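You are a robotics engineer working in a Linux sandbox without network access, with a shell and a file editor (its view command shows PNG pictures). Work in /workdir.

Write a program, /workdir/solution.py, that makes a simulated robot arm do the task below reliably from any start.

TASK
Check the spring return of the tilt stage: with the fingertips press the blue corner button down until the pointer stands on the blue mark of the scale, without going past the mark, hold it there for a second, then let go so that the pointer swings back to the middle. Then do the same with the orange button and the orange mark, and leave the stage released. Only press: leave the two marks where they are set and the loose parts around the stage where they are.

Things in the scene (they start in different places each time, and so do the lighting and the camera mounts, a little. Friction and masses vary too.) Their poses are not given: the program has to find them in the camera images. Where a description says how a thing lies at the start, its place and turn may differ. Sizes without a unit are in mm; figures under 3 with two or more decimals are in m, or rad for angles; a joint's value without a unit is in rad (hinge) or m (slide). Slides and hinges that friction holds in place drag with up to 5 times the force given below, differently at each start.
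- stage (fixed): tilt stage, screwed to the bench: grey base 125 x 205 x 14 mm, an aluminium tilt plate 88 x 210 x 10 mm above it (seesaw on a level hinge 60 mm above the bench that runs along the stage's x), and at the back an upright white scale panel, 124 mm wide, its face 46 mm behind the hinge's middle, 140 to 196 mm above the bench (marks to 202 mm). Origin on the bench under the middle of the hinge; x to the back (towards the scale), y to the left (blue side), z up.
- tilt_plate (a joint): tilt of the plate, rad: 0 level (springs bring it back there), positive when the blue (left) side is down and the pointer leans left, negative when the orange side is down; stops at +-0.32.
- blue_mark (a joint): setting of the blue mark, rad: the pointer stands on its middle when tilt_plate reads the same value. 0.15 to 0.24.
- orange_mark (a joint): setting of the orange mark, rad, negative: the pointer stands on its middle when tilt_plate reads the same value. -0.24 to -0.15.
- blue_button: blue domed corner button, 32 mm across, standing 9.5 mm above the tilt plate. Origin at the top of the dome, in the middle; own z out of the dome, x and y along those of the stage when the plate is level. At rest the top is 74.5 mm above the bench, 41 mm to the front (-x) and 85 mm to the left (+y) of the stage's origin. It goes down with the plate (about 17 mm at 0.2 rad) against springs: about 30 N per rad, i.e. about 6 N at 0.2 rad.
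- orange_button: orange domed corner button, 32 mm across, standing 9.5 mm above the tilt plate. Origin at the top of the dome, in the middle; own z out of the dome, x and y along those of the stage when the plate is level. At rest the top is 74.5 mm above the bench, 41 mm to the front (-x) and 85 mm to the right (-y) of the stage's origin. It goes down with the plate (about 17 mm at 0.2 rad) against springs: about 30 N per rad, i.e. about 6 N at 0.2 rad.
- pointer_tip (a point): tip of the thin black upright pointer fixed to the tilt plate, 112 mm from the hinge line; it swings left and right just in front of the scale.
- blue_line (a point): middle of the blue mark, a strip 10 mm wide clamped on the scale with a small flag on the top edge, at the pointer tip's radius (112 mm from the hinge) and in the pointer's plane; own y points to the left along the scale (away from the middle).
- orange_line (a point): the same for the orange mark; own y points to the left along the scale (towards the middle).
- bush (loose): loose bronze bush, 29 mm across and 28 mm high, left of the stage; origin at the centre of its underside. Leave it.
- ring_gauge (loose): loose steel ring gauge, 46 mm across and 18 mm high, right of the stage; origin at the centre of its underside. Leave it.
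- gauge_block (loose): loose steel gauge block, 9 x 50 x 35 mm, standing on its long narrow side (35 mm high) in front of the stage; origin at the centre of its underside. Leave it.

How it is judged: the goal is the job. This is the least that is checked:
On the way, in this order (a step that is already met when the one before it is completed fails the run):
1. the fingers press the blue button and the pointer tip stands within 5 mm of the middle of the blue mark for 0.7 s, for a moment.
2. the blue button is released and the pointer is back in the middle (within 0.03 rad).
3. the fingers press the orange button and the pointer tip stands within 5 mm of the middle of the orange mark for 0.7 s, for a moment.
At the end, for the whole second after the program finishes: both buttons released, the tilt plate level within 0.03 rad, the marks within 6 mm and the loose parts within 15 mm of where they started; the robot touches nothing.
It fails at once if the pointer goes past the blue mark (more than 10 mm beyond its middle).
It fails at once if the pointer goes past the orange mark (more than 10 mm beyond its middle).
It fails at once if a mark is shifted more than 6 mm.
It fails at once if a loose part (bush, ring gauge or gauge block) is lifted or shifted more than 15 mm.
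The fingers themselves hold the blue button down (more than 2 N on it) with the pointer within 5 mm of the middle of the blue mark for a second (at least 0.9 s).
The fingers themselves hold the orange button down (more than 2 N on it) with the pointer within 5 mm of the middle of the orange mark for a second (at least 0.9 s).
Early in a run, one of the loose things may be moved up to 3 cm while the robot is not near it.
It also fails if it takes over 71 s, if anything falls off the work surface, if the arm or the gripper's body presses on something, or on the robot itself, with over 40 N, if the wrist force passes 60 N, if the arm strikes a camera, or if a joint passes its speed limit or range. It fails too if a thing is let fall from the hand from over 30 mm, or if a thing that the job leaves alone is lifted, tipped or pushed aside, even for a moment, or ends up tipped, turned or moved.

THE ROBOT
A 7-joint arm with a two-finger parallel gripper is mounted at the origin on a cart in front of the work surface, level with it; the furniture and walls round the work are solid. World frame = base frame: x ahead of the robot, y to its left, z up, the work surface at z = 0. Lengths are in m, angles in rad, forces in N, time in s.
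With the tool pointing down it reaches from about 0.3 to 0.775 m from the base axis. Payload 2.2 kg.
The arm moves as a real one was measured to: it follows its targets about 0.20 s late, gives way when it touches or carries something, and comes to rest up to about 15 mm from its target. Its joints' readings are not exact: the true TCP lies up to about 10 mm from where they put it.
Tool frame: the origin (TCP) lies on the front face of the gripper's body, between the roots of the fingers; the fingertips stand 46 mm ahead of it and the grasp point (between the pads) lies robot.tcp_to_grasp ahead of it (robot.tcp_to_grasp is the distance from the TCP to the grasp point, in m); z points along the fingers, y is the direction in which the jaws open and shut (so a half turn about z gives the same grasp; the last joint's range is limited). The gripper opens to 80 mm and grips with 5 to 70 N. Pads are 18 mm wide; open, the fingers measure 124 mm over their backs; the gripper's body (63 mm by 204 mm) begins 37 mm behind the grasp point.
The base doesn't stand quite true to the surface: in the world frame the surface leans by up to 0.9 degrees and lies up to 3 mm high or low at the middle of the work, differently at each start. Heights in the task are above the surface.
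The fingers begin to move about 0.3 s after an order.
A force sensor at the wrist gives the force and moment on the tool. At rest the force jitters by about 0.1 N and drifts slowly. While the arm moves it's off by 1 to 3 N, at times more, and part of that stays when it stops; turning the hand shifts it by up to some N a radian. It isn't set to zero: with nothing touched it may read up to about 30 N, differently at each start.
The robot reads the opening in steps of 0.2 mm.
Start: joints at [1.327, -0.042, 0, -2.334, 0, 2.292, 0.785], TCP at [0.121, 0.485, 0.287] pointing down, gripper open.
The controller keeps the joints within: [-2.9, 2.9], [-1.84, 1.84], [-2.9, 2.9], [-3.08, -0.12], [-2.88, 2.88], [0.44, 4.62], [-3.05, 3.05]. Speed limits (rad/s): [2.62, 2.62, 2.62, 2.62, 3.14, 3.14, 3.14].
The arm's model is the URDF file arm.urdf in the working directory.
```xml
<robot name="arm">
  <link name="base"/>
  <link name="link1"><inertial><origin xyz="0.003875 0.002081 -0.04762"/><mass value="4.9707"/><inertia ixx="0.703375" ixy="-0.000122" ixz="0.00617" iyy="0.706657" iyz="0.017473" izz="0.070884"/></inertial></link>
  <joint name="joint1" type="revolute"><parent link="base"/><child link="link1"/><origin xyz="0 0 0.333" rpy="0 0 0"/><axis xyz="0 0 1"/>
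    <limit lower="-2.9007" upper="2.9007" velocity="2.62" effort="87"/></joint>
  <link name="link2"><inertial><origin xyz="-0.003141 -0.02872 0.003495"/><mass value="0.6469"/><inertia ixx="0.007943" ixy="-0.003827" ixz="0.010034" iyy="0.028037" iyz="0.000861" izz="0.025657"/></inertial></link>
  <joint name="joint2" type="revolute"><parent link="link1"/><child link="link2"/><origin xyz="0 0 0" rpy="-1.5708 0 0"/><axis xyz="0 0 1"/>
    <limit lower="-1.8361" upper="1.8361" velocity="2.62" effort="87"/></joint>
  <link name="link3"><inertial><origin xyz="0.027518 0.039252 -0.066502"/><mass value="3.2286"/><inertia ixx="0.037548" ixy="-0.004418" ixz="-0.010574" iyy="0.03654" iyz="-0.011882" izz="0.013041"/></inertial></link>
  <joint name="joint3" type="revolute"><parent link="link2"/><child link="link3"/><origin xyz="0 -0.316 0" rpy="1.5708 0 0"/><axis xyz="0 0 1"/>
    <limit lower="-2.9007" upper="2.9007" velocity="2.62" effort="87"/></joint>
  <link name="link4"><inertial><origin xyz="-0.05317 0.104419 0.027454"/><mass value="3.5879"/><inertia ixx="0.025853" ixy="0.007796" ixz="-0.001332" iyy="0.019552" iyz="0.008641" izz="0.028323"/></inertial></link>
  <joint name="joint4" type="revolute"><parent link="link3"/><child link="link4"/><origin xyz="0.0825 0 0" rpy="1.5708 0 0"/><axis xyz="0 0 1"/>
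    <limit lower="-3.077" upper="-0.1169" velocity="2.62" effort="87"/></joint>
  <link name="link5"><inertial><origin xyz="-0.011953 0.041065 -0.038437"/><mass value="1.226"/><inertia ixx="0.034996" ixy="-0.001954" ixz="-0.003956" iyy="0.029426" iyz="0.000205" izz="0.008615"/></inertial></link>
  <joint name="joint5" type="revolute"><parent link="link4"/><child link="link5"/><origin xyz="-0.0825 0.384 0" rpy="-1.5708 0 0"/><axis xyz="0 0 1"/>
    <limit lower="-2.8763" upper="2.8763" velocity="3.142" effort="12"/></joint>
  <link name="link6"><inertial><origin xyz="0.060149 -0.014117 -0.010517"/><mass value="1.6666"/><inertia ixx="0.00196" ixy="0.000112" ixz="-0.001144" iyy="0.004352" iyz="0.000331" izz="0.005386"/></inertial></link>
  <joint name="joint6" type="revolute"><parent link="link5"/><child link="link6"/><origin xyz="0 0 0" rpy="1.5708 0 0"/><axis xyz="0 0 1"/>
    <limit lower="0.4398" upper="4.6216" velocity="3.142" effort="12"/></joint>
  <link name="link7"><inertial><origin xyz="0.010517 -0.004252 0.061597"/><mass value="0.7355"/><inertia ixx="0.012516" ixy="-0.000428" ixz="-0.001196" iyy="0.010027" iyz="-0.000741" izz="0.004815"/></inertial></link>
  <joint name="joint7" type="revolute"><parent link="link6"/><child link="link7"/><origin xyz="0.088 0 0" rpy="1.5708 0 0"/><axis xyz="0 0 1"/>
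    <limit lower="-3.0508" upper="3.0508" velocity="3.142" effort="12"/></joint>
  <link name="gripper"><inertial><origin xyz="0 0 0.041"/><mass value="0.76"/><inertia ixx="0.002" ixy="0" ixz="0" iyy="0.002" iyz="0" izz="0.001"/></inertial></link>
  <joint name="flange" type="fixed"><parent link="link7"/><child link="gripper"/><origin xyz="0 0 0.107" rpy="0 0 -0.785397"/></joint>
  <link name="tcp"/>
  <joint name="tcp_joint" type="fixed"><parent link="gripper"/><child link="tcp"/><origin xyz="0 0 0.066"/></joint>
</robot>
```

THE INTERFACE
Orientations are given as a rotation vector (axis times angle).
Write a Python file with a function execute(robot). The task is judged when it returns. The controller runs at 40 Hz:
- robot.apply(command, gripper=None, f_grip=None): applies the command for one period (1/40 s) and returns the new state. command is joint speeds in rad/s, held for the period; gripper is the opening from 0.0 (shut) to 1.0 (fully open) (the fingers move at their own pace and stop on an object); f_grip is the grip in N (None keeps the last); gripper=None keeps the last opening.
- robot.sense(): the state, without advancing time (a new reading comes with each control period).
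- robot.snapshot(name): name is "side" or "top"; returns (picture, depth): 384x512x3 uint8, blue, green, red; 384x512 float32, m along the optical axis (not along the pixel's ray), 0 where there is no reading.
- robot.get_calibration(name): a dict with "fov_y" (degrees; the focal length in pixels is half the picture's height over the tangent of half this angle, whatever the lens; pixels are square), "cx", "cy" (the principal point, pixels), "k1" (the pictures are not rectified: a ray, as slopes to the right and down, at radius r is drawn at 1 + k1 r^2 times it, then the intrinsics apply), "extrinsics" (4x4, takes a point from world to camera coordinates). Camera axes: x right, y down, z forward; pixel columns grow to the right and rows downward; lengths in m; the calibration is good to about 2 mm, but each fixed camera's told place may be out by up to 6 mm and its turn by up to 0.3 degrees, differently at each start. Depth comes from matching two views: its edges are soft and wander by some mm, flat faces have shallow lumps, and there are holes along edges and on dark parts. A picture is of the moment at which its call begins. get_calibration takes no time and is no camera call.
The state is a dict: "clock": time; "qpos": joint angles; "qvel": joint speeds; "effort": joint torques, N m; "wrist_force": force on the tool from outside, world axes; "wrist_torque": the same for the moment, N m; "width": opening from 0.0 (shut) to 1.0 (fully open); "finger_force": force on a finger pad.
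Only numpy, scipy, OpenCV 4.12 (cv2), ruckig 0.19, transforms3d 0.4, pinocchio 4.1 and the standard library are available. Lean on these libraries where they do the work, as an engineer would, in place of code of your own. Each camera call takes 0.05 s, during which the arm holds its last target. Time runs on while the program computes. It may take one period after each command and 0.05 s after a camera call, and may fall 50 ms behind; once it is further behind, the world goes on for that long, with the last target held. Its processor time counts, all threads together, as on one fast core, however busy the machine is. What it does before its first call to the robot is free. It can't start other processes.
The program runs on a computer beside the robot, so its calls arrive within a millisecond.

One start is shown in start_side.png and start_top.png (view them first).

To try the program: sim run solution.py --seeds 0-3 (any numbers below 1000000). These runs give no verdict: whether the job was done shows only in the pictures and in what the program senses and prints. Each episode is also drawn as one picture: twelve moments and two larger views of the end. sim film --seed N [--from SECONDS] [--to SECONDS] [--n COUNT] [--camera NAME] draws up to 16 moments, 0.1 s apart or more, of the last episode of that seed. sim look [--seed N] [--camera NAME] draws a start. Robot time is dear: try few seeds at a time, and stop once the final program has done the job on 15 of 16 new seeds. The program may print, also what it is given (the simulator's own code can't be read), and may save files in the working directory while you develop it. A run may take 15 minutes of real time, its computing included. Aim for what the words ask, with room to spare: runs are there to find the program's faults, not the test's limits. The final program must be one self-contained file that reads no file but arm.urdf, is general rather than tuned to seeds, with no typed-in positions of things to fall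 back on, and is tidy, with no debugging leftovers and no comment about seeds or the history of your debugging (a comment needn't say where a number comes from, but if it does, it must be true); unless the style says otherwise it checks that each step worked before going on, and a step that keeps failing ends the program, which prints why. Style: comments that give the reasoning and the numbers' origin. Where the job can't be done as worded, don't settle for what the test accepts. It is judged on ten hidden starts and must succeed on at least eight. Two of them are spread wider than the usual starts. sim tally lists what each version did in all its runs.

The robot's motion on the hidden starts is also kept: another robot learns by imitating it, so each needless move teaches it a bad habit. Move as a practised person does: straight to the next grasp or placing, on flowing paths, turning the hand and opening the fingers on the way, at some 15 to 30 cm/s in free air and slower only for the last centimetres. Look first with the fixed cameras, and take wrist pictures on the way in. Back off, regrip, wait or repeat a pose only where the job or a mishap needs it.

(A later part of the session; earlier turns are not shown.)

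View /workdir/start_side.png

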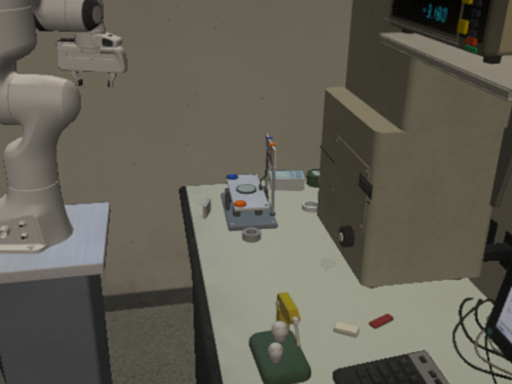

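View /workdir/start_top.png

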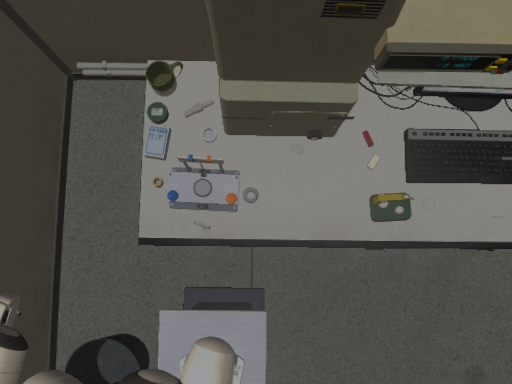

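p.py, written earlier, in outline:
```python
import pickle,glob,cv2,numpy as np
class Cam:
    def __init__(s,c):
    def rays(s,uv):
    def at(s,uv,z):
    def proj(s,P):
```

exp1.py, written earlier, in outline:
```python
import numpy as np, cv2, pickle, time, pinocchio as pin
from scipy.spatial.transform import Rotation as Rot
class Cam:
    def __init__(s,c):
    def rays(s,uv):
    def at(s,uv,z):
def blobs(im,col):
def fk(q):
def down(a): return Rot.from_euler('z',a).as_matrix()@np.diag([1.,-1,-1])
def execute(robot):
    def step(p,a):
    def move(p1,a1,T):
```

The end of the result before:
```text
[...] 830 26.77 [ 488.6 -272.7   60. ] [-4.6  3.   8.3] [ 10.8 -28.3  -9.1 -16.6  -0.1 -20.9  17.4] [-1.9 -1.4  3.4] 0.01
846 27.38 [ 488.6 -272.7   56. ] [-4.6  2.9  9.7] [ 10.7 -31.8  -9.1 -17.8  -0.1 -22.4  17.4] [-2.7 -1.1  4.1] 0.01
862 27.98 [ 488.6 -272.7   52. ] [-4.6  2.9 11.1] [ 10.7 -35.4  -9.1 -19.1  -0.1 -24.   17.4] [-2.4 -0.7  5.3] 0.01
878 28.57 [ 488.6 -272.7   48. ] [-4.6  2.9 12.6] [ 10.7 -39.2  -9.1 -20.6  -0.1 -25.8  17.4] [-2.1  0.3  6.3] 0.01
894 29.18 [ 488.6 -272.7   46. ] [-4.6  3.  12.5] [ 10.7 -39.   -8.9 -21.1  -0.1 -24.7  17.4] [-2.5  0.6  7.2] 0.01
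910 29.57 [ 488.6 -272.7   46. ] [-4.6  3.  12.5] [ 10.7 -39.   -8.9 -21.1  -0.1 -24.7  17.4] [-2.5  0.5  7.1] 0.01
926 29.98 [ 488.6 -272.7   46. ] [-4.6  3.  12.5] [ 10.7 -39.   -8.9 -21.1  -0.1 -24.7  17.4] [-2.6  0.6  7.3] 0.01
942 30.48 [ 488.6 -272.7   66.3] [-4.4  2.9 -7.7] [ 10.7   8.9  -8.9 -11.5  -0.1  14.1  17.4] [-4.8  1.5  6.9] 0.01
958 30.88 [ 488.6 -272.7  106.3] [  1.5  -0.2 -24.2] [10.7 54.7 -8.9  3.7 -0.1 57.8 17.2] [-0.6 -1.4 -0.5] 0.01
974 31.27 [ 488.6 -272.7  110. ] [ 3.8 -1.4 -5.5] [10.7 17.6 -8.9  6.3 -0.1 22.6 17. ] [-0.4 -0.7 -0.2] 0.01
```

```bash
cd /workdir; rm data/e*.pkl; cat > v2.py <<'E'
import pickle,cv2,numpy as np
T=[]
for j,(x0,y0) in enumerate([(220,170),(235,175)]):
    log,pics=pickle.load(open(f'data/r{j}.pkl','rb'))
    T.append(np.hstack([cv2.resize(pics[k][3][0][y0:y0+90,x0:x0+70],None,fx=6,fy=6,interpolation=cv2.INTER_CUBIC) for k in (0,12,18,23)]))
    T.append(np.hstack([cv2.resize(pics[k][4][0][110:230,200:340],None,fx=3,fy=3,interpolation=cv2.INTER_CUBIC) for k in (0,12,18,23)]))
cv2.imwrite('pics/a.png',np.vstack(T))
E
python v2.py
```

View /workdir/pics/a.png

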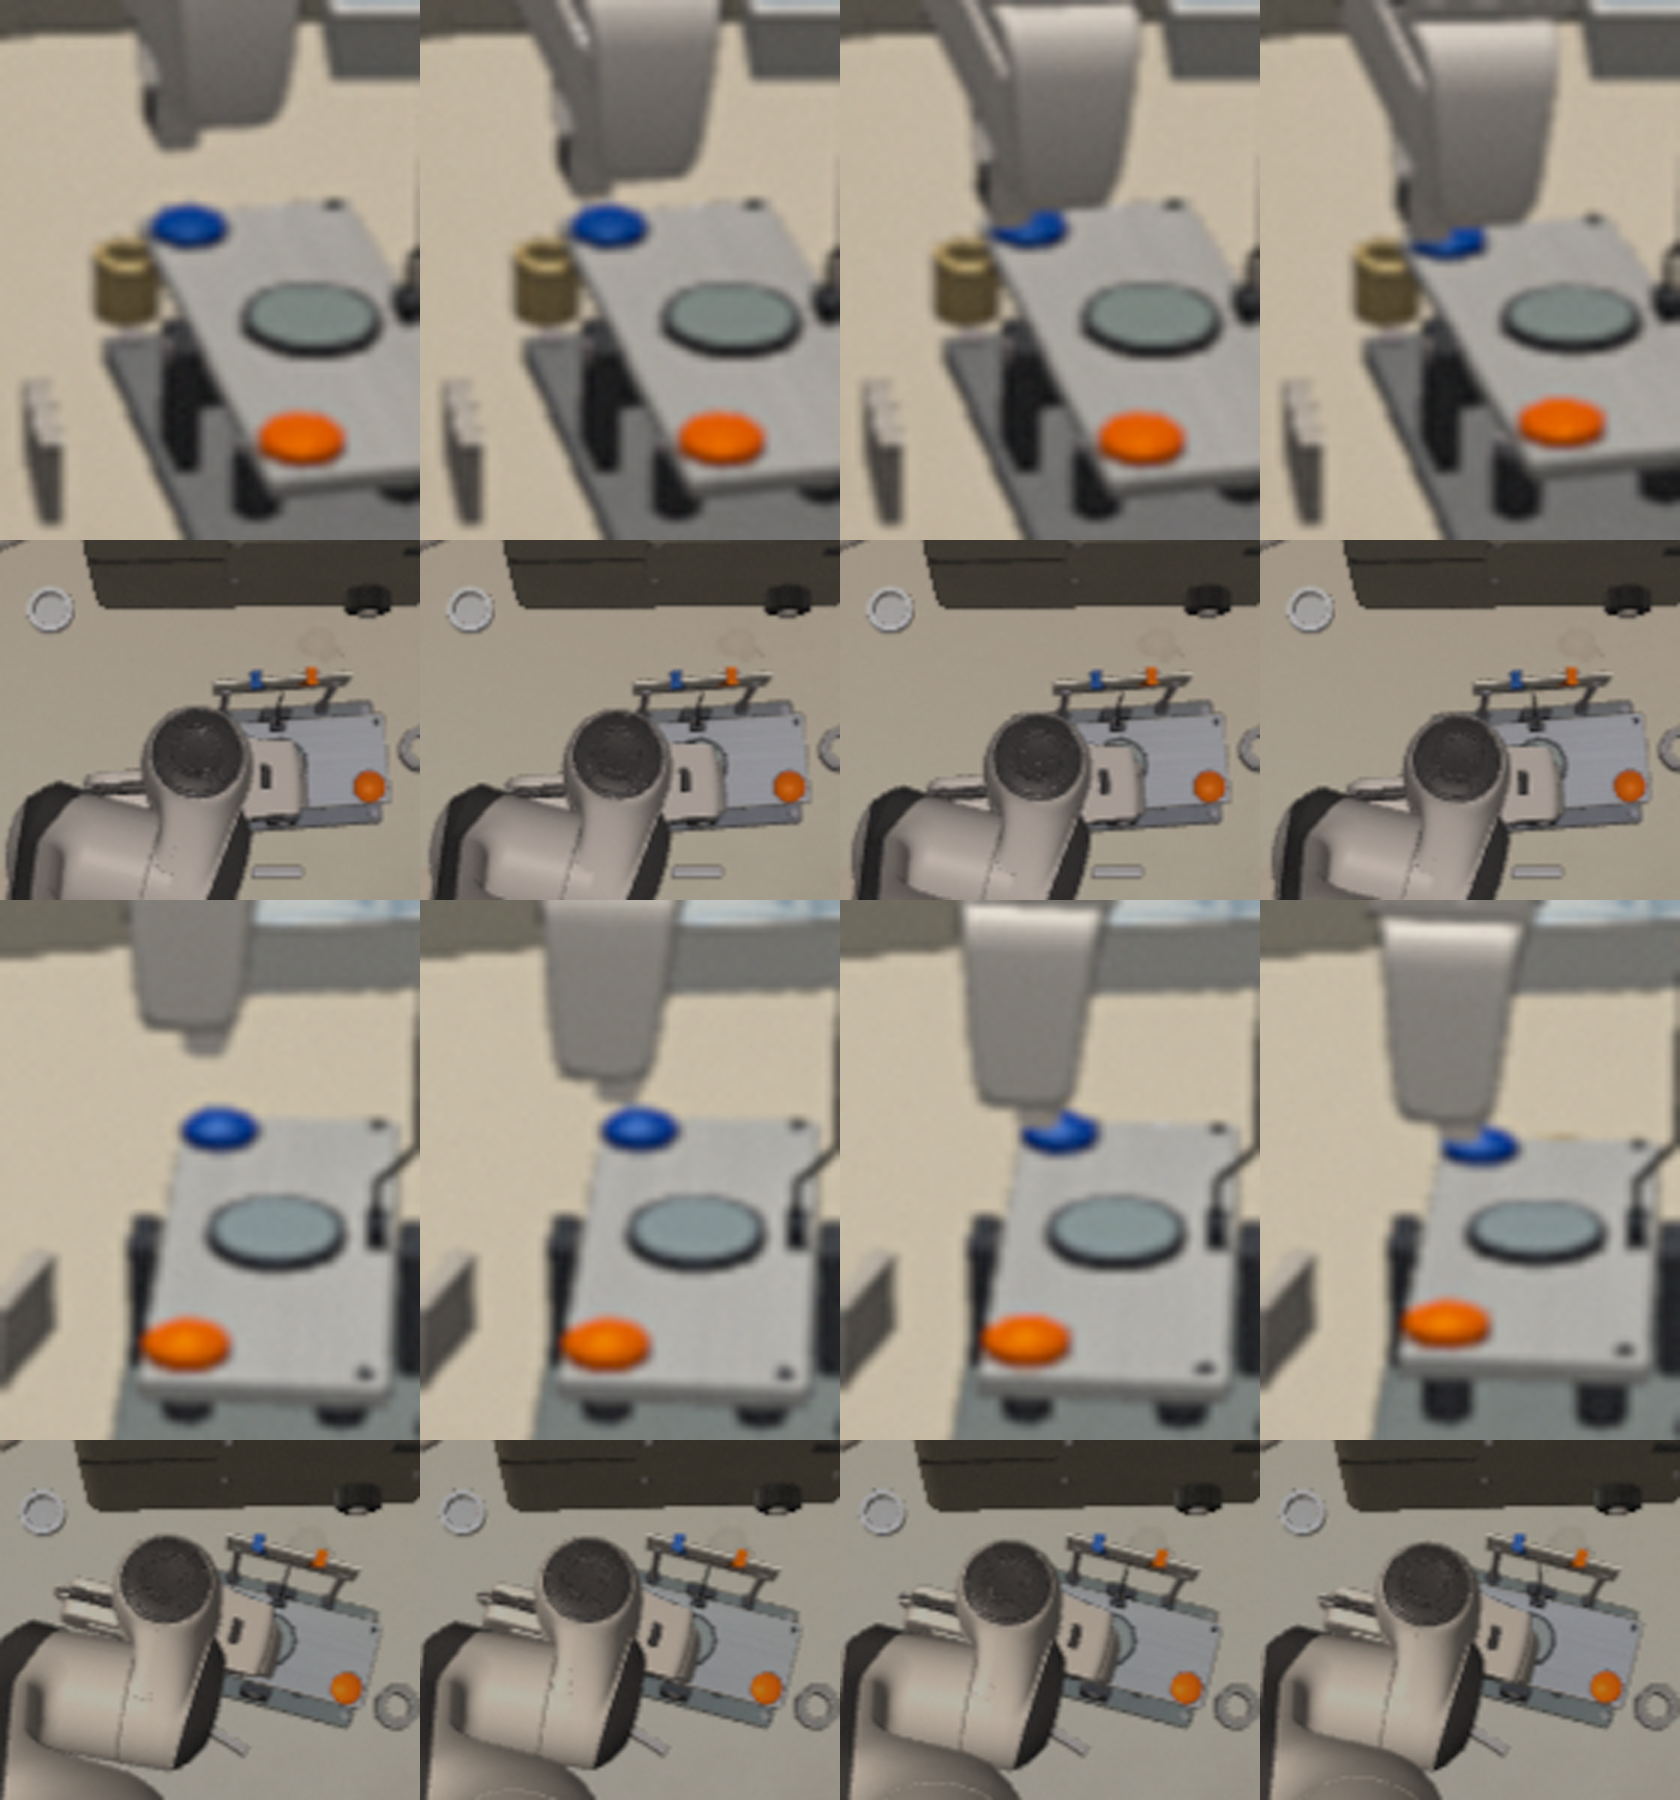

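```bash
cd /workdir; cat > a.py <<'E'
from p import *
from exp1 import fk
gs=sorted(glob.glob('data/g*.pkl'))
for j in (0,1):
    log,pics=pickle.load(open(f'data/r{j}.pkl','rb')); d=pickle.load(open(gs[j+1],'rb')); c=Cam(d['top_cal'])
    for k in (0,6,12,18,23):
        im,z=pics[k][4]; p,R=fk(pics[k][2]['qpos']); uv=c.proj(p-R[:,2]*.3)[0]
        u,v=np.int32(uv); g=im[v-25:v+26,u-25:u+26].mean(2); zz=z[v-8:v+9,u-8:u+9]
        m=(g<70).astype(np.uint8); m=cv2.morphologyEx(m,cv2.MORPH_CLOSE,np.ones((3,3))); m=cv2.morphologyEx(m,cv2.MORPH_OPEN,cv2.getStructuringElement(2,(15,15)))
        n,l,st,ce=cv2.connectedComponentsWithStats(m); i=l[25,25]; w=ce[i]+[u-25,v-25]
        P=c.o+c.rays(w)[0]*np.median(zz[zz>0])
        print(k,st[i],(zz>0).mean(),(P-p)@R,(c.at(w,p[2]+.3)[0]-p)@R,np.median(g[20:30,20:30]))
    if j==0:
        print(np.int32(g[25,:]));print(np.int32(g[:,25]))
        cv2.imwrite('pics/a.png',cv2.resize(im[v-30:v+31,u-30:u+31],None,fx=10,fy=10,interpolation=0))
    t=np.array([l[0] for l in log]);qc=np.array([l[1] for l in log]);q=np.array([l[2] for l in log])
    for tau in (.18,.2):
        m=qc[0].copy();out=[]
        for i in range(150):
            m+=(qc[i]-m)*.025/(tau+.025);out.append(fk(q[i])[0]-fk(m)[0])
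        print(tau,np.round(np.array(out)[::10].T*1e3,1))
    # rim
    for k in range(0,24,1):
        im=pics[k][3][0].astype(float); s=im[...,2]-im[...,0]; u=[270,265][j]; v0=[232,238][j]
        e=[]
        for uu in range(u-2,u+3):
            col=s[v0:v0+22,uu]; i=np.nonzero(col>110)[0][-1]; e.append(v0+i+(col[i]-110)/(col[i]-col[i+1]))
        print(k,round(fk(pics[k][2]['qpos'])[0][2]*1e3,1),round(np.mean(e),2),np.int32(col[4:19]) if k in(0,23) else '')
E
python a.py
```

View /workdir/pics/a.png

```text
0 [ 13  12  30  24 567] 1.0 [ 0.0037  0.005  -0.2933] [ 0.0027  0.0049 -0.3   ] 52.83333333333333
6 [ 13  12  30  26 586] 1.0 [ 0.0027  0.0047 -0.292 ] [ 0.0014  0.0046 -0.3   ] 52.666666666666664
12 [ 13  12  29  25 565] 0.9930795847750865 [ 0.0033  0.0045 -0.2925] [ 0.0021  0.0044 -0.3001] 52.16666666666667
18 [ 14  12  28  25 554] 0.9965397923875432 [ 0.0027  0.0048 -0.2937] [ 0.0017  0.0047 -0.3001] 53.0
23 [ 13  13  29  24 540] 0.9896193771626297 [ 0.0034  0.005  -0.2926] [ 0.0022  0.0049 -0.3   ] 53.333333333333336
[153 153 154 153 153 153 154 153 153 147 120  97 101  52  51  54  51  52  52  51  50  48  58  59  53  54  53  54  56  56  56  55  55  54  55  51  47
  53  50  52  52  50  84 103  98 134 154 154 154 155 154]
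[151 150 151 151 151 152 151 151 151 151 151 109  85  56  47  46  47  48  59  60  52  58  59  56  56  54  54  53  51  51  50  50  63  52  56  68  77
  84  81  73  78 116 135 143 145 148 149 151 150 152 152]
0.18 [[ -0.   -0.5  -1.8  -1.4   0.1   0.9   0.1  -0.9  -3.7 -11.3 -13.9 -11.7  -8.3  -5.1  -3.2]
 [  0.    0.8   5.5  10.5  13.9  14.1  11.8   6.5  -0.1  -5.3  -5.3  -4.4  -4.   -3.4  -1.7]
 [ -0.    0.2   0.   -4.1  -5.3  -5.3  -4.9  -3.3   1.3   4.9   6.8   6.    3.4   0.9  -0.6]]
0.2 [[ -0.   -0.4  -1.6  -0.7   1.4   2.8   2.3   1.5  -1.4  -9.  -11.8  -9.8  -6.9  -4.2  -2.7]
 [  0.    0.8   5.    9.2  11.4  10.3   6.8   0.6  -6.6 -12.1 -11.7  -9.8  -7.9  -5.9  -3. ]
 [ -0.    0.2  -0.1  -4.4  -5.9  -6.2  -6.   -4.6   0.    3.6   5.4   4.8   2.5   0.3  -0.9]]
0 109.8 246.4 [  6   8  50 150 223 222 222 224 218 192 141  50  11   6   5]
1 109.7 246.4 
2 108.1 246.4 
3 106.3 246.4 
4 104.5 246.4 
5 102.7 246.4 
6 100.7 246.41 
7 98.7 246.4 
8 96.7 246.41 
9 94.8 246.4 
10 92.8 246.41 
11 90.8 246.4 
12 88.8 246.4 
13 86.9 246.41 
14 84.9 246.4 
15 82.9 246.41 
16 80.9 246.41 
17 79.0 246.41 
18 77.0 246.41 
19 75.3 245.93 
20 74.1 245.39 
21 72.7 244.65 
22 71.4 244.13 
23 70.0 243.45 [ 86 186 223 223 224 221 190 145  55  14   5   5   5   3   1]
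0 [ 12  10  32  29 641] 0.9930795847750865 [ 0.0052  0.0015 -0.2905] [ 0.0036  0.0022 -0.3   ] 54.666666666666664
6 [ 11  11  32  27 630] 0.9965397923875432 [ 0.0053  0.0017 -0.29  ] [ 0.0034  0.0024 -0.3   ] 54.333333333333336
12 [ 12  11  31  28 604] 0.9896193771626297 [ 0.0054  0.0016 -0.2903] [ 0.0035  0.0024 -0.3001] 54.0
18 [ 12  11  31  27 595] 1.0 [ 0.0055  0.0016 -0.2892] [ 0.0033  0.0024 -0.3001] 54.0
23 [ 12  12  30  27 571] 0.9965397923875432 [ 0.0058  0.0014 -0.2895] [ 0.0037  0.0022 -0.3001] 54.333333333333336
0.18 [[ -0.   -0.5  -2.   -1.5  -0.3   0.7   0.9  -1.2  -5.6 -13.9 -14.5 -11.9  -7.8  -4.2  -2.3]
 [  0.    0.8   5.3  10.   13.1  12.7   9.1   4.1  -2.9  -7.4  -7.4  -7.8  -6.7  -5.3  -3.2]
 [  0.    0.2   0.2  -3.8  -5.1  -4.9  -4.3  -2.7   3.7   5.5   7.    5.4   2.3  -0.4  -1.5]]
0.2 [[ -0.   -0.5  -1.7  -0.6   1.3   3.    3.6   1.7  -2.6 -10.9 -11.7  -9.5  -6.   -3.   -1.7]
 [  0.    0.8   4.8   8.7  10.7   9.    4.1  -1.8  -9.4 -14.2 -13.7 -13.1 -10.6  -7.7  -4.4]
 [  0.    0.2   0.1  -4.1  -5.7  -5.8  -5.4  -3.9   2.4   4.1   5.6   4.2   1.3  -1.1  -1.8]]
0 109.0 252.4 [  2   9  72 173 226 229 230 229 215 185 146  62  12   2   3]
1 108.9 252.41 
2 107.2 252.4 
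3 105.4 252.4 
4 103.6 252.4 
5 101.8 252.39 
6 100.0 252.4 
7 98.2 252.4 
8 96.4 252.4 
9 94.6 252.41 
10 92.7 252.4 
11 90.6 252.41 
12 88.7 252.4 
13 86.7 252.41 
14 84.7 252.4 
15 82.8 252.4 
16 80.8 252.39 
17 78.9 252.38 
18 77.6 251.6 
19 76.3 251.25 
20 75.0 250.43 
21 73.6 249.82 
22 72.3 249.33 
23 71.0 248.47 [175 227 230 232 225 192 150  72  21   6   1   2   2  -1  -4]
```

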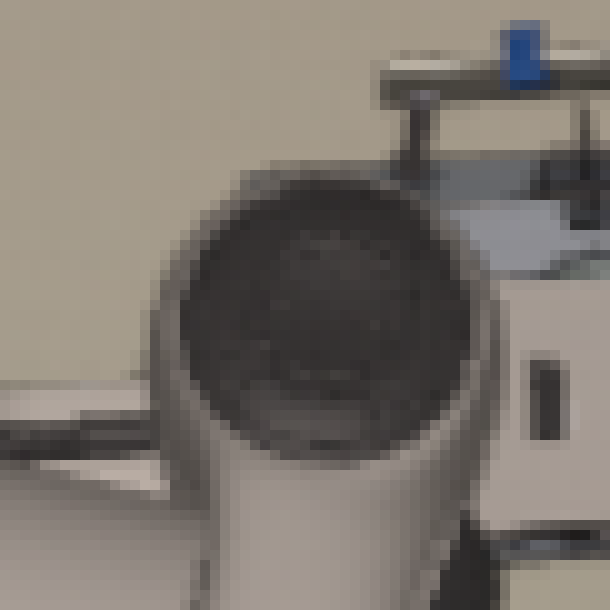

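```bash
cd /workdir; cat > solution.py <<'E'
"""Check the spring return of the tilt stage: press each button to its mark, hold, let go.

The top camera finds the stage and reads the two marks before the arm moves. The shut
fingertips then press each button while the side camera measures the plate's tilt. The pointer
is hardly a pixel wide, but it is fixed to the plate, so the tilt is read from the near rim of
the orange button instead, which moves by some 40 pixels per rad.
"""
from dataclasses import dataclass

import cv2
import numpy as np
import pinocchio as pin
from ruckig import InputParameter, Ruckig, Trajectory

# Stage, from the task's figures (m, in the stage's frame).
HINGE_HEIGHT = 0.060
BUTTON_X, LEVER = -0.041, 0.085
BUTTON_TOP, BUTTON_FOOT, BUTTON_RADIUS = 0.0745, 0.065, 0.016
BUTTON_MIDDLE = 0.069       # centroid of the 9.5 mm dome, which is what its outline shows
POINTER_RADIUS = 0.112
SCALE_FACE = 0.046
FLAG_RADIUS = 0.139         # halfway between the panel's top (196 mm) and the flag's (202 mm)
MARK_RANGE = (0.15, 0.24)

# Arm.
PERIOD = 1 / 40
LAG = 0.20
FINGER_LENGTH = 0.046
SPEED_LIMITS = np.array([2.62] * 4 + [3.14] * 3)
CAP_HEIGHT, CAP_RADIUS = 0.283, 0.032   # rim of the wrist's dark cap above the fingertips,
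                                        # estimated from top-camera pictures
# Motion (m, s).
TRAVEL_SPEED = 0.28
GATE = 0.040                # the descent begins this far above the button...
GATE_SPEED = 0.07           # ...at this speed
CLEAR = 0.015               # covers the height error: arm 10 mm, bench 3 mm and its lean
PRESS_SPEED = 0.03
GAIN = 3.0                  # 1/s; stable because the loops allow for the arm's lag
GIVE = 1.5                  # measured: 1.5 mm of target per mm of button, as the arm yields

# Checks.
ON_MARK = 0.02              # rad: 2.2 mm at the pointer, under half of the 5 mm allowed
LEVEL = 0.015               # rad: half of the 0.03 allowed
HOLD_TIME = 1.2             # the second asked for, with a margin
MAX_FORCE = 18.0            # N: the springs need about 7 N at the furthest mark
ATTEMPTS = 3

UP = np.array([0.0, 0.0, 1.0])


class StepFailed(Exception):
    """A step's check failed; the message says why."""


@dataclass(frozen=True)
class Side:
    name: str
    sign: int       # of the stage's y at this button, and of the tilt when it is pressed
    hues: tuple     # OpenCV hue range

    def strength(self, picture):
        """How much of this colour each pixel has: blue minus red, or red minus blue."""
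        return self.sign * (picture[..., 0].astype(float) - picture[..., 2])


BLUE = Side("blue", 1, (98, 128))
ORANGE = Side("orange", -1, (4, 21))


# ---------------------------------------------------------------- seeing

class Camera:
    """A fixed camera, with conversions between its distorted pixels and the world."""

    def __init__(self, robot, name):
        self.robot, self.name = robot, name
        cal = robot.get_calibration(name)
        self.focal = 384 / 2 / np.tan(np.radians(cal["fov_y"]) / 2)
        self.matrix = np.array([[self.focal, 0, cal["cx"]], [0, self.focal, cal["cy"]], [0, 0, 1]])
        self.distortion = np.array([cal["k1"], 0, 0, 0])
        extrinsics = np.array(cal["extrinsics"], float)
        self.rotation, self.shift = extrinsics[:3, :3], extrinsics[:3, 3]
        self.centre = -self.rotation.T @ self.shift

    def snapshot(self):
        return self.robot.snapshot(self.name)

    def rays(self, pixels):
        """World directions, scaled to unit depth along the optical axis."""
        pixels = np.asarray(pixels, float).reshape(-1, 1, 2)
        slopes = cv2.undistortPoints(pixels, self.matrix, self.distortion).reshape(-1, 2)
        return np.c_[slopes, np.ones(len(slopes))] @ self.rotation

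    def on_plane(self, pixels, point, normal=UP):
        rays = self.rays(pixels)
        return self.centre + rays * ((point - self.centre) @ normal / (rays @ normal))[:, None]

    def project(self, points):
        points = np.asarray(points, float).reshape(-1, 3)
        turn = cv2.Rodrigues(self.rotation)[0]
        return cv2.projectPoints(points, turn, self.shift, self.matrix, self.distortion)[0][:, 0]


def window(picture, pixel, half):
    """The square of the picture round a pixel, and the (column, row) of each of its pixels."""
    u, v = np.round(pixel).astype(int)
    if not (half <= u < picture.shape[1] - half and half <= v < picture.shape[0] - half):
        raise StepFailed("a thing to be measured lies at the edge of the picture")
    rows, columns = np.mgrid[v - half:v + half + 1, u - half:u + half + 1]
    return picture[rows, columns], np.dstack([columns, rows])


def coverage(strength, ground, full):
    """Soft mask for sub-pixel centroids; flat at both ends, so that shading doesn't pull them."""
    return np.clip(((strength - ground) / (full - ground) - 0.25) / 0.4, 0, 1)


def bench_normal(top, depth):
    """The bench's lean (up to 0.9 degrees) would otherwise go straight into the marks' angles."""
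    rows, columns = np.mgrid[0:depth.shape[0]:4, 0:depth.shape[1]:4].reshape(2, -1)
    points = top.centre + top.rays(np.c_[columns, rows]) * depth[rows, columns, None]
    # Ahead of 0.3 m, to leave out the robot's cart, which is as high as the bench.
    points = points[(np.abs(points[:, 2]) < 0.03) & (points[:, 0] > 0.3)]
    if len(points) < 200:
        raise StepFailed("the bench is not in the top camera's view")
    terms = np.c_[points[:, :2], np.ones(len(points))]
    flat = np.ones(len(points), bool)
    for tolerance in (0.015, 0.010, 0.007, 0.007, 0.007):   # sheds the things on the bench
        plane = np.linalg.lstsq(terms[flat], points[flat, 2], rcond=None)[0]
        flat = np.abs(terms @ plane - points[:, 2]) < tolerance
    normal = np.r_[-plane[:2], 1]
    return normal / np.linalg.norm(normal)


def button_candidates(top, picture, side):
    """World points of the blobs with a button's colour and size."""
    hsv = cv2.cvtColor(picture, cv2.COLOR_BGR2HSV)
    mask = cv2.inRange(hsv, (side.hues[0], 130, 35), (side.hues[1], 255, 255))
    _, _, stats, centres = cv2.connectedComponentsWithStats(mask)
    radius = BUTTON_RADIUS * top.focal / (top.centre[2] - BUTTON_MIDDLE)
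    found = []
    for area, centre in zip(stats[1:, cv2.CC_STAT_AREA], centres[1:]):
        inside = np.all((centre > 2 * radius) & (centre < np.array(mask.shape[::-1]) - 2 * radius))
        if inside and 0.5 < area / (np.pi * radius ** 2) < 1.6:
            patch, pixels = window(picture, centre, round(radius) + 3)
            strength = side.strength(patch)
            weight = coverage(strength, np.percentile(strength, 25), np.percentile(strength, 90))
            centre = np.average(pixels.reshape(-1, 2), axis=0, weights=weight.ravel())
            found.append(top.on_plane(centre, BUTTON_MIDDLE * UP)[0])
    return found


class Stage:
    """The stage's pose and the marks' settings, from one picture of the top camera.

    The height is the bench's nominal one, good to a few mm; the camera's depth is off by more.
    """

    def __init__(self, top):
        picture, depth = top.snapshot()
        pairs = [(abs(np.linalg.norm(blue - orange) - 2 * LEVER), blue, orange)
                 for blue in button_candidates(top, picture, BLUE)
                 for orange in button_candidates(top, picture, ORANGE)]
        misfit, blue, orange = min(pairs, key=lambda pair: pair[0], default=(np.inf, None, None))
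        if misfit > 0.008:
            raise StepFailed("no blue and orange button 170 mm apart in the top picture")
        z = bench_normal(top, depth)
        x = np.cross(blue - orange, z)
        x /= np.linalg.norm(x)
        self.axes = np.column_stack([x, np.cross(z, x), z])
        self.origin = (blue + orange) / 2 - self.axes @ [BUTTON_X, 0, BUTTON_MIDDLE]
        self.yaw = np.arctan2(x[1], x[0])
        self.marks = {side: self.read_mark(top, picture, side) for side in (BLUE, ORANGE)}

    def to_world(self, points):
        return self.origin + np.asarray(points) @ self.axes.T

    def button(self, side):
        return self.to_world([BUTTON_X, side.sign * LEVER, BUTTON_TOP])

    def read_mark(self, top, picture, side):
        """The size of a mark's angle, from how far its flag stands off the stage's middle."""
        usual = np.mean(MARK_RANGE)
        flag = self.to_world([SCALE_FACE, side.sign * FLAG_RADIUS * np.sin(usual),
                              HINGE_HEIGHT + FLAG_RADIUS * np.cos(usual)])
        patch, pixels = window(picture, top.project(flag)[0], 8)
        strength = side.strength(patch).ravel()
        local = (top.on_plane(pixels, flag, self.axes[:, 2]) - self.origin) @ self.axes
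        # Only the part over the panel: in front of it shows the strip, lower and so displaced.
        over = np.abs(local[:, 0] - (SCALE_FACE + 0.005)) < 0.006
        ground, full = np.median(strength[over]), strength[over].max()
        if full - ground < 30:
            raise StepFailed(f"the {side.name} mark's flag is not to be seen")
        offset = np.average(local[over, 1], weights=coverage(strength[over], ground, full))
        angle = np.arcsin(side.sign * offset / FLAG_RADIUS)
        if not MARK_RANGE[0] - 0.03 < angle < MARK_RANGE[1] + 0.03:
            raise StepFailed(f"the {side.name} mark reads {angle:.3f} rad, outside its range")
        return float(np.clip(angle, *MARK_RANGE))


class TiltGauge:
    """Reads the plate's tilt from the lower edge of the orange button in the side picture.

    That edge is the rim facing the camera, which the fingers don't hide. It is zeroed on the
    resting plate, so the errors in the camera's told pose drop out.
    """

    def __init__(self, camera, stage):
        self.camera = camera
        sight = (camera.centre - stage.button(ORANGE)) @ stage.axes
        towards = np.r_[sight[:2], 0] / np.linalg.norm(sight[:2])
        rim = np.array([BUTTON_X, -LEVER, BUTTON_FOOT - HINGE_HEIGHT]) + BUTTON_RADIUS * towards
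        self.tilts = np.linspace(0.34, -0.34, 35)   # in this order the rim's row rises
        swing = [pin.rpy.rotate("x", -tilt) @ rim + HINGE_HEIGHT * UP for tilt in self.tilts]
        self.track = camera.project(stage.to_world(swing))
        level = self.track[len(self.tilts) // 2].copy()

        patch, pixels = window(camera.snapshot()[0], level, 16)
        strength = ORANGE.strength(patch)
        ground, full = np.median(strength), strength.max()
        if full - ground < 60:
            raise StepFailed("the side camera does not see the orange button")
        self.threshold = (ground + full) / 2
        column = pixels[self.button_mask(strength)][:, 0].mean()
        self.track += np.array([column, self.edge_row(strength, pixels, column)]) - level
        self.level = self.track[len(self.tilts) // 2]

    def button_mask(self, strength):
        count, labels, stats, _ = cv2.connectedComponentsWithStats(np.uint8(strength > self.threshold))
        if count < 2 or stats[1:, cv2.CC_STAT_AREA].max() < 15:
            raise StepFailed("the side camera has lost the orange button")
        return labels == 1 + np.argmax(stats[1:, cv2.CC_STAT_AREA])

    def edge_row(self, strength, pixels, column):
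        """Sub-pixel row of the button's lower edge, averaged over the five middle columns."""
        mask = self.button_mask(strength)
        rows = []
        for c in round(column) - pixels[0, 0, 0] + np.arange(-2, 3):
            inside = np.flatnonzero(mask[:, c % mask.shape[1]])
            if not 0 <= c < mask.shape[1] or not len(inside) or inside[-1] == len(mask) - 1:
                raise StepFailed("the orange button's rim is hidden from the side camera")
            last, beyond = strength[inside[-1]:inside[-1] + 2, c]
            rows.append(pixels[inside[-1], c, 1] + (last - self.threshold) / (last - beyond))
        return np.mean(rows)

    def read(self):
        patch, pixels = window(self.camera.snapshot()[0], self.level, 20)
        strength = ORANGE.strength(patch)
        # The rim also moves a little sideways: find its row, then measure again in that column.
        row = self.edge_row(strength, pixels, self.level[0])
        row = self.edge_row(strength, pixels, np.interp(row, self.track[:, 1], self.track[:, 0]))
        return float(np.interp(row, self.track[:, 1], self.tilts))


def hand_offset(top, arm):
    """Where the top camera sees the hand, less where the joints put it (level part only).

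    Each may be off by 10 mm, on a dome of 16 mm radius. The fingers are hidden from above, but
    the wrist's dark cap lies on their axis, and aiming by it cancels most of both errors.
    """
    tip, rotation = arm.measured()
    cap = tip - CAP_HEIGHT * rotation[:, 2]
    radius = CAP_RADIUS * top.focal / (top.centre[2] - cap[2])
    half, search = round(radius) + 3, 11    # 11 pixels are 24 mm at the cap's height
    distance = np.hypot(*np.mgrid[-half:half + 1, -half:half + 1])
    template = np.float32(np.clip((distance - radius) / 1.5 + 0.5, 0, 1))
    patch, pixels = window(top.snapshot()[0], top.project(cap)[0], half + search)
    grey = np.log1p(np.float32(patch).mean(axis=2))
    band = np.float32(np.abs(distance - radius) < 3)    # the rim only, not what lies round it
    score = cv2.matchTemplate(grey, template, cv2.TM_CCOEFF_NORMED, mask=band)
    if not score.max() > 0.5:
        raise StepFailed("the top camera does not find the wrist")
    weight = np.maximum(score - 0.85 * score.max(), 0)
    centre = np.average(pixels[half:-half, half:-half].reshape(-1, 2), axis=0, weights=weight.ravel())
    return top.on_plane(centre, cap)[0] - cap


# ---------------------------------------------------------------- moving

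class Arm:
    """Moves the shut fingertips, pointing down. A pose is (x, y, z, yaw)."""

    JOINTS = [0, 1, 3, 4, 5, 6]     # the third joint stays put, which keeps the elbow up

    def __init__(self, robot, model):
        self.robot, self.model, self.data = robot, model, model.createData()
        self.frame = model.getFrameId("tcp")
        self.state = robot.sense()
        self.q = np.array(self.state["qpos"], float)
        tip, rotation = self.measured()
        self.target = np.r_[tip, np.arctan2(rotation[1, 0], rotation[0, 0])]
        self.velocity = np.zeros(4)
        self.pending = np.zeros(3)  # travel ordered but, with the lag, not yet made

    @property
    def clock(self):
        return self.state["clock"]

    def tcp(self, q):
        pin.framesForwardKinematics(self.model, self.data, q)
        placement = self.data.oMf[self.frame]
        return placement.translation.copy(), placement.rotation.copy()

    def measured(self):
        """The fingertips' position and the tool's rotation, by the joints' readings."""
        position, rotation = self.tcp(np.array(self.state["qpos"], float))
        return position + FINGER_LENGTH * rotation[:, 2], rotation

    def step(self, pose):
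        """Orders a nearby pose for one period."""
        wanted = pin.rpy.rpyToMatrix(np.pi, 0, pose[3])
        q = self.q.copy()
        for _ in range(2):
            position, rotation = self.tcp(q)
            error = np.r_[pose[:3] + FINGER_LENGTH * UP - position, pin.log3(wanted @ rotation.T)]
            jacobian = pin.computeFrameJacobian(self.model, self.data, q, self.frame,
                                                pin.LOCAL_WORLD_ALIGNED)
            q[self.JOINTS] += np.linalg.solve(jacobian[:, self.JOINTS], error)
        speeds = (q - self.q) / PERIOD
        if (np.any(np.abs(speeds) > 0.9 * SPEED_LIMITS) or np.any(q < self.model.lowerPositionLimit)
                or np.any(q > self.model.upperPositionLimit)):
            raise StepFailed("the way leads out of the arm's reach")
        before = self.clock
        self.state = self.robot.apply(speeds, gripper=0.0, f_grip=15.0)
        self.pending *= np.exp(-(self.clock - before) / LAG)
        self.pending += pose[:3] - self.target[:3]
        self.q, self.target = q, np.array(pose)

    def glide(self, velocity):
        """Moves for the 0.1 s of one picture and two periods, making up for the picture's pause."""
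        self.velocity = np.r_[velocity, 0]
        for _ in range(2):
            self.step(self.target + self.velocity * 2 * PERIOD)

    def travel(self, point, yaw, climb=0.0):
        """A smooth move that passes through the point with the given vertical speed."""
        goal = np.r_[point, yaw]
        # Sharing the limits between x and y as they share the way keeps it straight in plan.
        way = np.abs(goal[:2] - self.target[:2]) + 1e-3
        share = np.maximum(way / np.linalg.norm(way), 0.1)
        plan = InputParameter(4)
        plan.current_position, plan.current_velocity = self.target, self.velocity
        plan.target_position, plan.target_velocity = goal, [0, 0, climb, 0]
        plan.max_velocity = [*TRAVEL_SPEED * share, 0.15, 1.2]
        plan.max_acceleration = [*0.7 * share, 0.5, 2.5]
        plan.max_jerk = [*4.0 * share, 4.0, 15.0]
        trajectory = Trajectory(4)
        Ruckig(4).calculate(plan, trajectory)
        for time in np.linspace(0, trajectory.duration, int(trajectory.duration / PERIOD) + 2)[1:]:
            pose, velocity, _ = trajectory.at_time(time)
            self.step(np.array(pose))
        self.velocity = np.array(velocity)

    def rise(self, height, climb=0.0):
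        self.travel(np.r_[self.target[:2], height], self.target[3], climb)


# ---------------------------------------------------------------- the job

def hand_yaw(stage, side, camera):
    """The gripper's 204 mm body lies along the plate, 56 mm in front of the scale.

    Over the orange button it could hide the rim from the side camera, so there it is turned at
    least 30 degrees off the line of sight, in the sense that takes its inner end off the scale.
    """
    if side is BLUE:
        return stage.yaw
    sight = stage.button(side) - camera.centre
    return max(stage.yaw, np.arctan2(sight[1], sight[0]) - np.pi / 2 + np.radians(30))


def confirm_level(arm, gauge):
    """Checks that the springs have brought the plate back, waiting only if they have not."""
    deadline = arm.clock + 2.0
    while abs(tilt := gauge.read()) > LEVEL:
        if arm.clock > deadline:
            raise StepFailed(f"the released plate stays at {tilt:+.3f} rad: no spring return")
        arm.glide(np.zeros(3))
    return tilt


def press(arm, top, gauge, stage, side):
    """From the gate above a button, down to the mark, and holds it. Returns the tilt held."""
    if arm.state["width"] > 0.05:
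        raise StepFailed("the fingers have not shut")
    button = stage.button(side) - hand_offset(top, arm)
    arm.glide(-GATE_SPEED * UP)
    rest_force = np.array(arm.state["wrist_force"])
    deadline = arm.clock + 10.0
    touch_height = on_mark_since = None
    while arm.clock < deadline:
        tip = arm.measured()[0]
        tilt = side.sign * gauge.read()
        short = stage.marks[side] - tilt

        # The hand must sink as the button does. 4.5 mm more is 6 mm at the pointer, so a slip
        # or a false reading is caught before the pointer can be 10 mm past the mark.
        level_height = tip[2] + LEVER * tilt
        if touch_height is None and tilt > LEVEL:
            touch_height = level_height
        if touch_height is not None and touch_height - level_height > 0.0045:
            raise StepFailed(f"the plate does not follow the fingers on the {side.name} button")
        if button[2] - level_height > CLEAR + 0.005:
            raise StepFailed(f"the fingers have missed the {side.name} button")
        if np.linalg.norm(arm.state["wrist_force"] - rest_force) > MAX_FORCE:
            raise StepFailed(f"too much force at the {side.name} button")

        if abs(short) > ON_MARK:
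            on_mark_since = None
        elif on_mark_since is None:
            on_mark_since = arm.clock
        elif arm.clock - on_mark_since > HOLD_TIME:
            return tilt

        velocity = np.zeros(3)
        above = arm.target[2] - button[2]
        if touch_height is None:
            # Joint friction leaves the hand some 5 mm off its target: steer that out in the air.
            velocity[:2] = GAIN * (button - tip - arm.pending)[:2]
        if touch_height is None and above > 0:
            velocity[2] = -np.interp(above, [CLEAR / 2, GATE], [PRESS_SPEED, GATE_SPEED])
        else:
            # Counting the travel still to come lets the pointer ease onto the mark from below.
            to_go = GIVE * LEVER * short + arm.pending[2]
            if abs(to_go) > 0.0006:     # less than this is within the gauge's noise
                velocity[2] = -np.clip(GAIN * to_go, -PRESS_SPEED, PRESS_SPEED)
        arm.glide(velocity)
    raise StepFailed(f"the pointer does not settle on the {side.name} mark")


def with_retries(step, recover):
    for attempt in range(1, ATTEMPTS + 1):
        try:
            return step()
        except StepFailed as failure:
            print(f"attempt {attempt}: {failure}")
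            recover()
            if attempt == ATTEMPTS:
                raise


def check_stage(robot):
    model = pin.buildModelFromUrdf("arm.urdf")
    top, side_camera = Camera(robot, "top"), Camera(robot, "side")
    stage = with_retries(lambda: Stage(top), lambda: None)
    gauge = with_retries(lambda: TiltGauge(side_camera, stage), lambda: None)
    arm = Arm(robot, model)

    for side in (BLUE, ORANGE):
        gate = stage.button(side) + GATE * UP
        arm.travel(gate, hand_yaw(stage, side, side_camera), climb=-GATE_SPEED)
        if side is ORANGE:
            print(f"blue released: plate back at {confirm_level(arm, gauge):+.3f} rad")
            arm.glide(-GATE_SPEED * UP)
        tilt = with_retries(lambda: press(arm, top, gauge, stage, side), lambda: arm.rise(gate[2]))
        mark = stage.marks[side]
        print(f"{side.name} mark at {mark:.3f} rad: held at {tilt:.3f} rad, "
              f"{1000 * POINTER_RADIUS * (tilt - mark):+.1f} mm from its middle")
        # Straight up until the fingers are off the dome, then on to the next without stopping.
        if side is BLUE:
            arm.rise(gate[2] - GATE + CLEAR, climb=0.12)
        else:
            arm.rise(gate[2] + CLEAR)
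    print(f"orange released: plate back at {confirm_level(arm, gauge):+.3f} rad")


def execute(robot):
    try:
        check_stage(robot)
    except StepFailed as failure:
        print(f"stopped: {failure}")
E
cat > off.py <<'E'
import pickle,glob,numpy as np,time,solution as S,pinocchio as pin
np.set_printoptions(precision=4,suppress=True)
class R:
    def __init__(s,d): s.d=d;s.cur={n:d[n][0] for n in('top','side')};s.st=d['s']
    def get_calibration(s,n): return s.d[n+'_cal']
    def snapshot(s,n): return s.cur[n]
    def sense(s): return s.st
M=pin.buildModelFromUrdf('arm.urdf')
for j,f in enumerate(sorted(glob.glob('data/g*.pkl'))):
    r=R(pickle.load(open(f,'rb')));top,sd=S.Camera(r,'top'),S.Camera(r,'side')
    t=time.time();st=S.Stage(top);g=S.TiltGauge(sd,st);print(time.time()-t,st.origin,st.yaw,st.axes[:,2],list(st.marks.values()),g.read(),g.threshold,S.hand_yaw(st,S.ORANGE,sd))
    r.cur['top']=r.d['top'][3];print(list(S.Stage(top).marks.values()))
    if j in(1,2):
        log,pics=pickle.load(open(f'data/r{j-1}.pkl','rb'))
        for k in (0,8,16,19,21,23):
            r.cur={'side':pics[k][3],'top':pics[k][4]};r.st=pics[k][2];a=S.Arm(r,M)
            t=time.time();tl=g.read();print(k,round(tl,4),a.target[2]+tl*.085,S.hand_offset(top,a),time.time()-t)
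E
python off.py
```

```text
0.031613826751708984 [ 0.5754 -0.0143 -0.0004] 0.31214104883596744 [ 0.0107 -0.004   0.9999] [0.1643091551001059, 0.20209733995552473] 0.0 109.0 0.31214104883596744
[0.1638286686825429, 0.20248406315979992]
0.021381855010986328 [ 0.5249 -0.2075  0.0007] 0.05914577690164877 [-0.0165 -0.0003  0.9999] [0.1715700427037956, 0.1848683883515662] 0.0 117.0 0.28581084495552844
[0.17203528834655285, 0.18420840466219401]
0 0.0004 0.1097997724514366 [ 0.0016 -0.0043  0.    ] 0.017126083374023438
8 0.0003 0.0967505681803893 [ 0.0015 -0.0041  0.    ] 0.0036301612854003906
16 0.0002 0.08096933006790306 [ 0.0015 -0.0041 -0.    ] 0.0031828880310058594
19 0.0118 0.07635144271925273 [ 0.0012 -0.0042 -0.    ] 0.0027256011962890625
21 0.0408 0.0762151052408381 [ 0.001  -0.0043  0.    ] 0.0026328563690185547
23 0.0676 0.07577083886275669 [ 0.0013 -0.0044 -0.    ] 0.0027358531951904297
0.00847172737121582 [ 0.5529 -0.2018  0.0001] -0.28931057045622627 [-0.0067 -0.0119  0.9999] [0.23554953171433018, 0.18078385441649453] 0.0 119.5 0.31896769628891797
[0.23619334262145755, 0.18035193186434098]
0 -0.0001 0.10903274433171228 [0.006  0.0001 0.    ] 0.004868030548095703
8 -0.0001 0.09636299908113295 [0.0064 0.     0.    ] 0.0026013851165771484
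16 -0.0 0.08078730897139426 [0.0062 0.0001 0.    ] 0.004014492034912109
19 0.0268 0.07858471123548125 [ 0.0058 -0.     -0.    ] 0.005228281021118164
21 0.0604 0.07875823897872224 [0.006  0.0002 0.    ] 0.0028777122497558594
23 0.0896 0.07858407082932475 [0.0062 0.0003 0.    ] 0.003336191177368164
0.013482093811035156 [ 0.5769 -0.1524 -0.    ] -0.34241403582616353 [-0.0025 -0.0081  1.    ] [0.22680619844833808, 0.1954754185636957] 0.0 116.0 0.29190775676313774
[0.22735137083199003, 0.19414043647398285]
```

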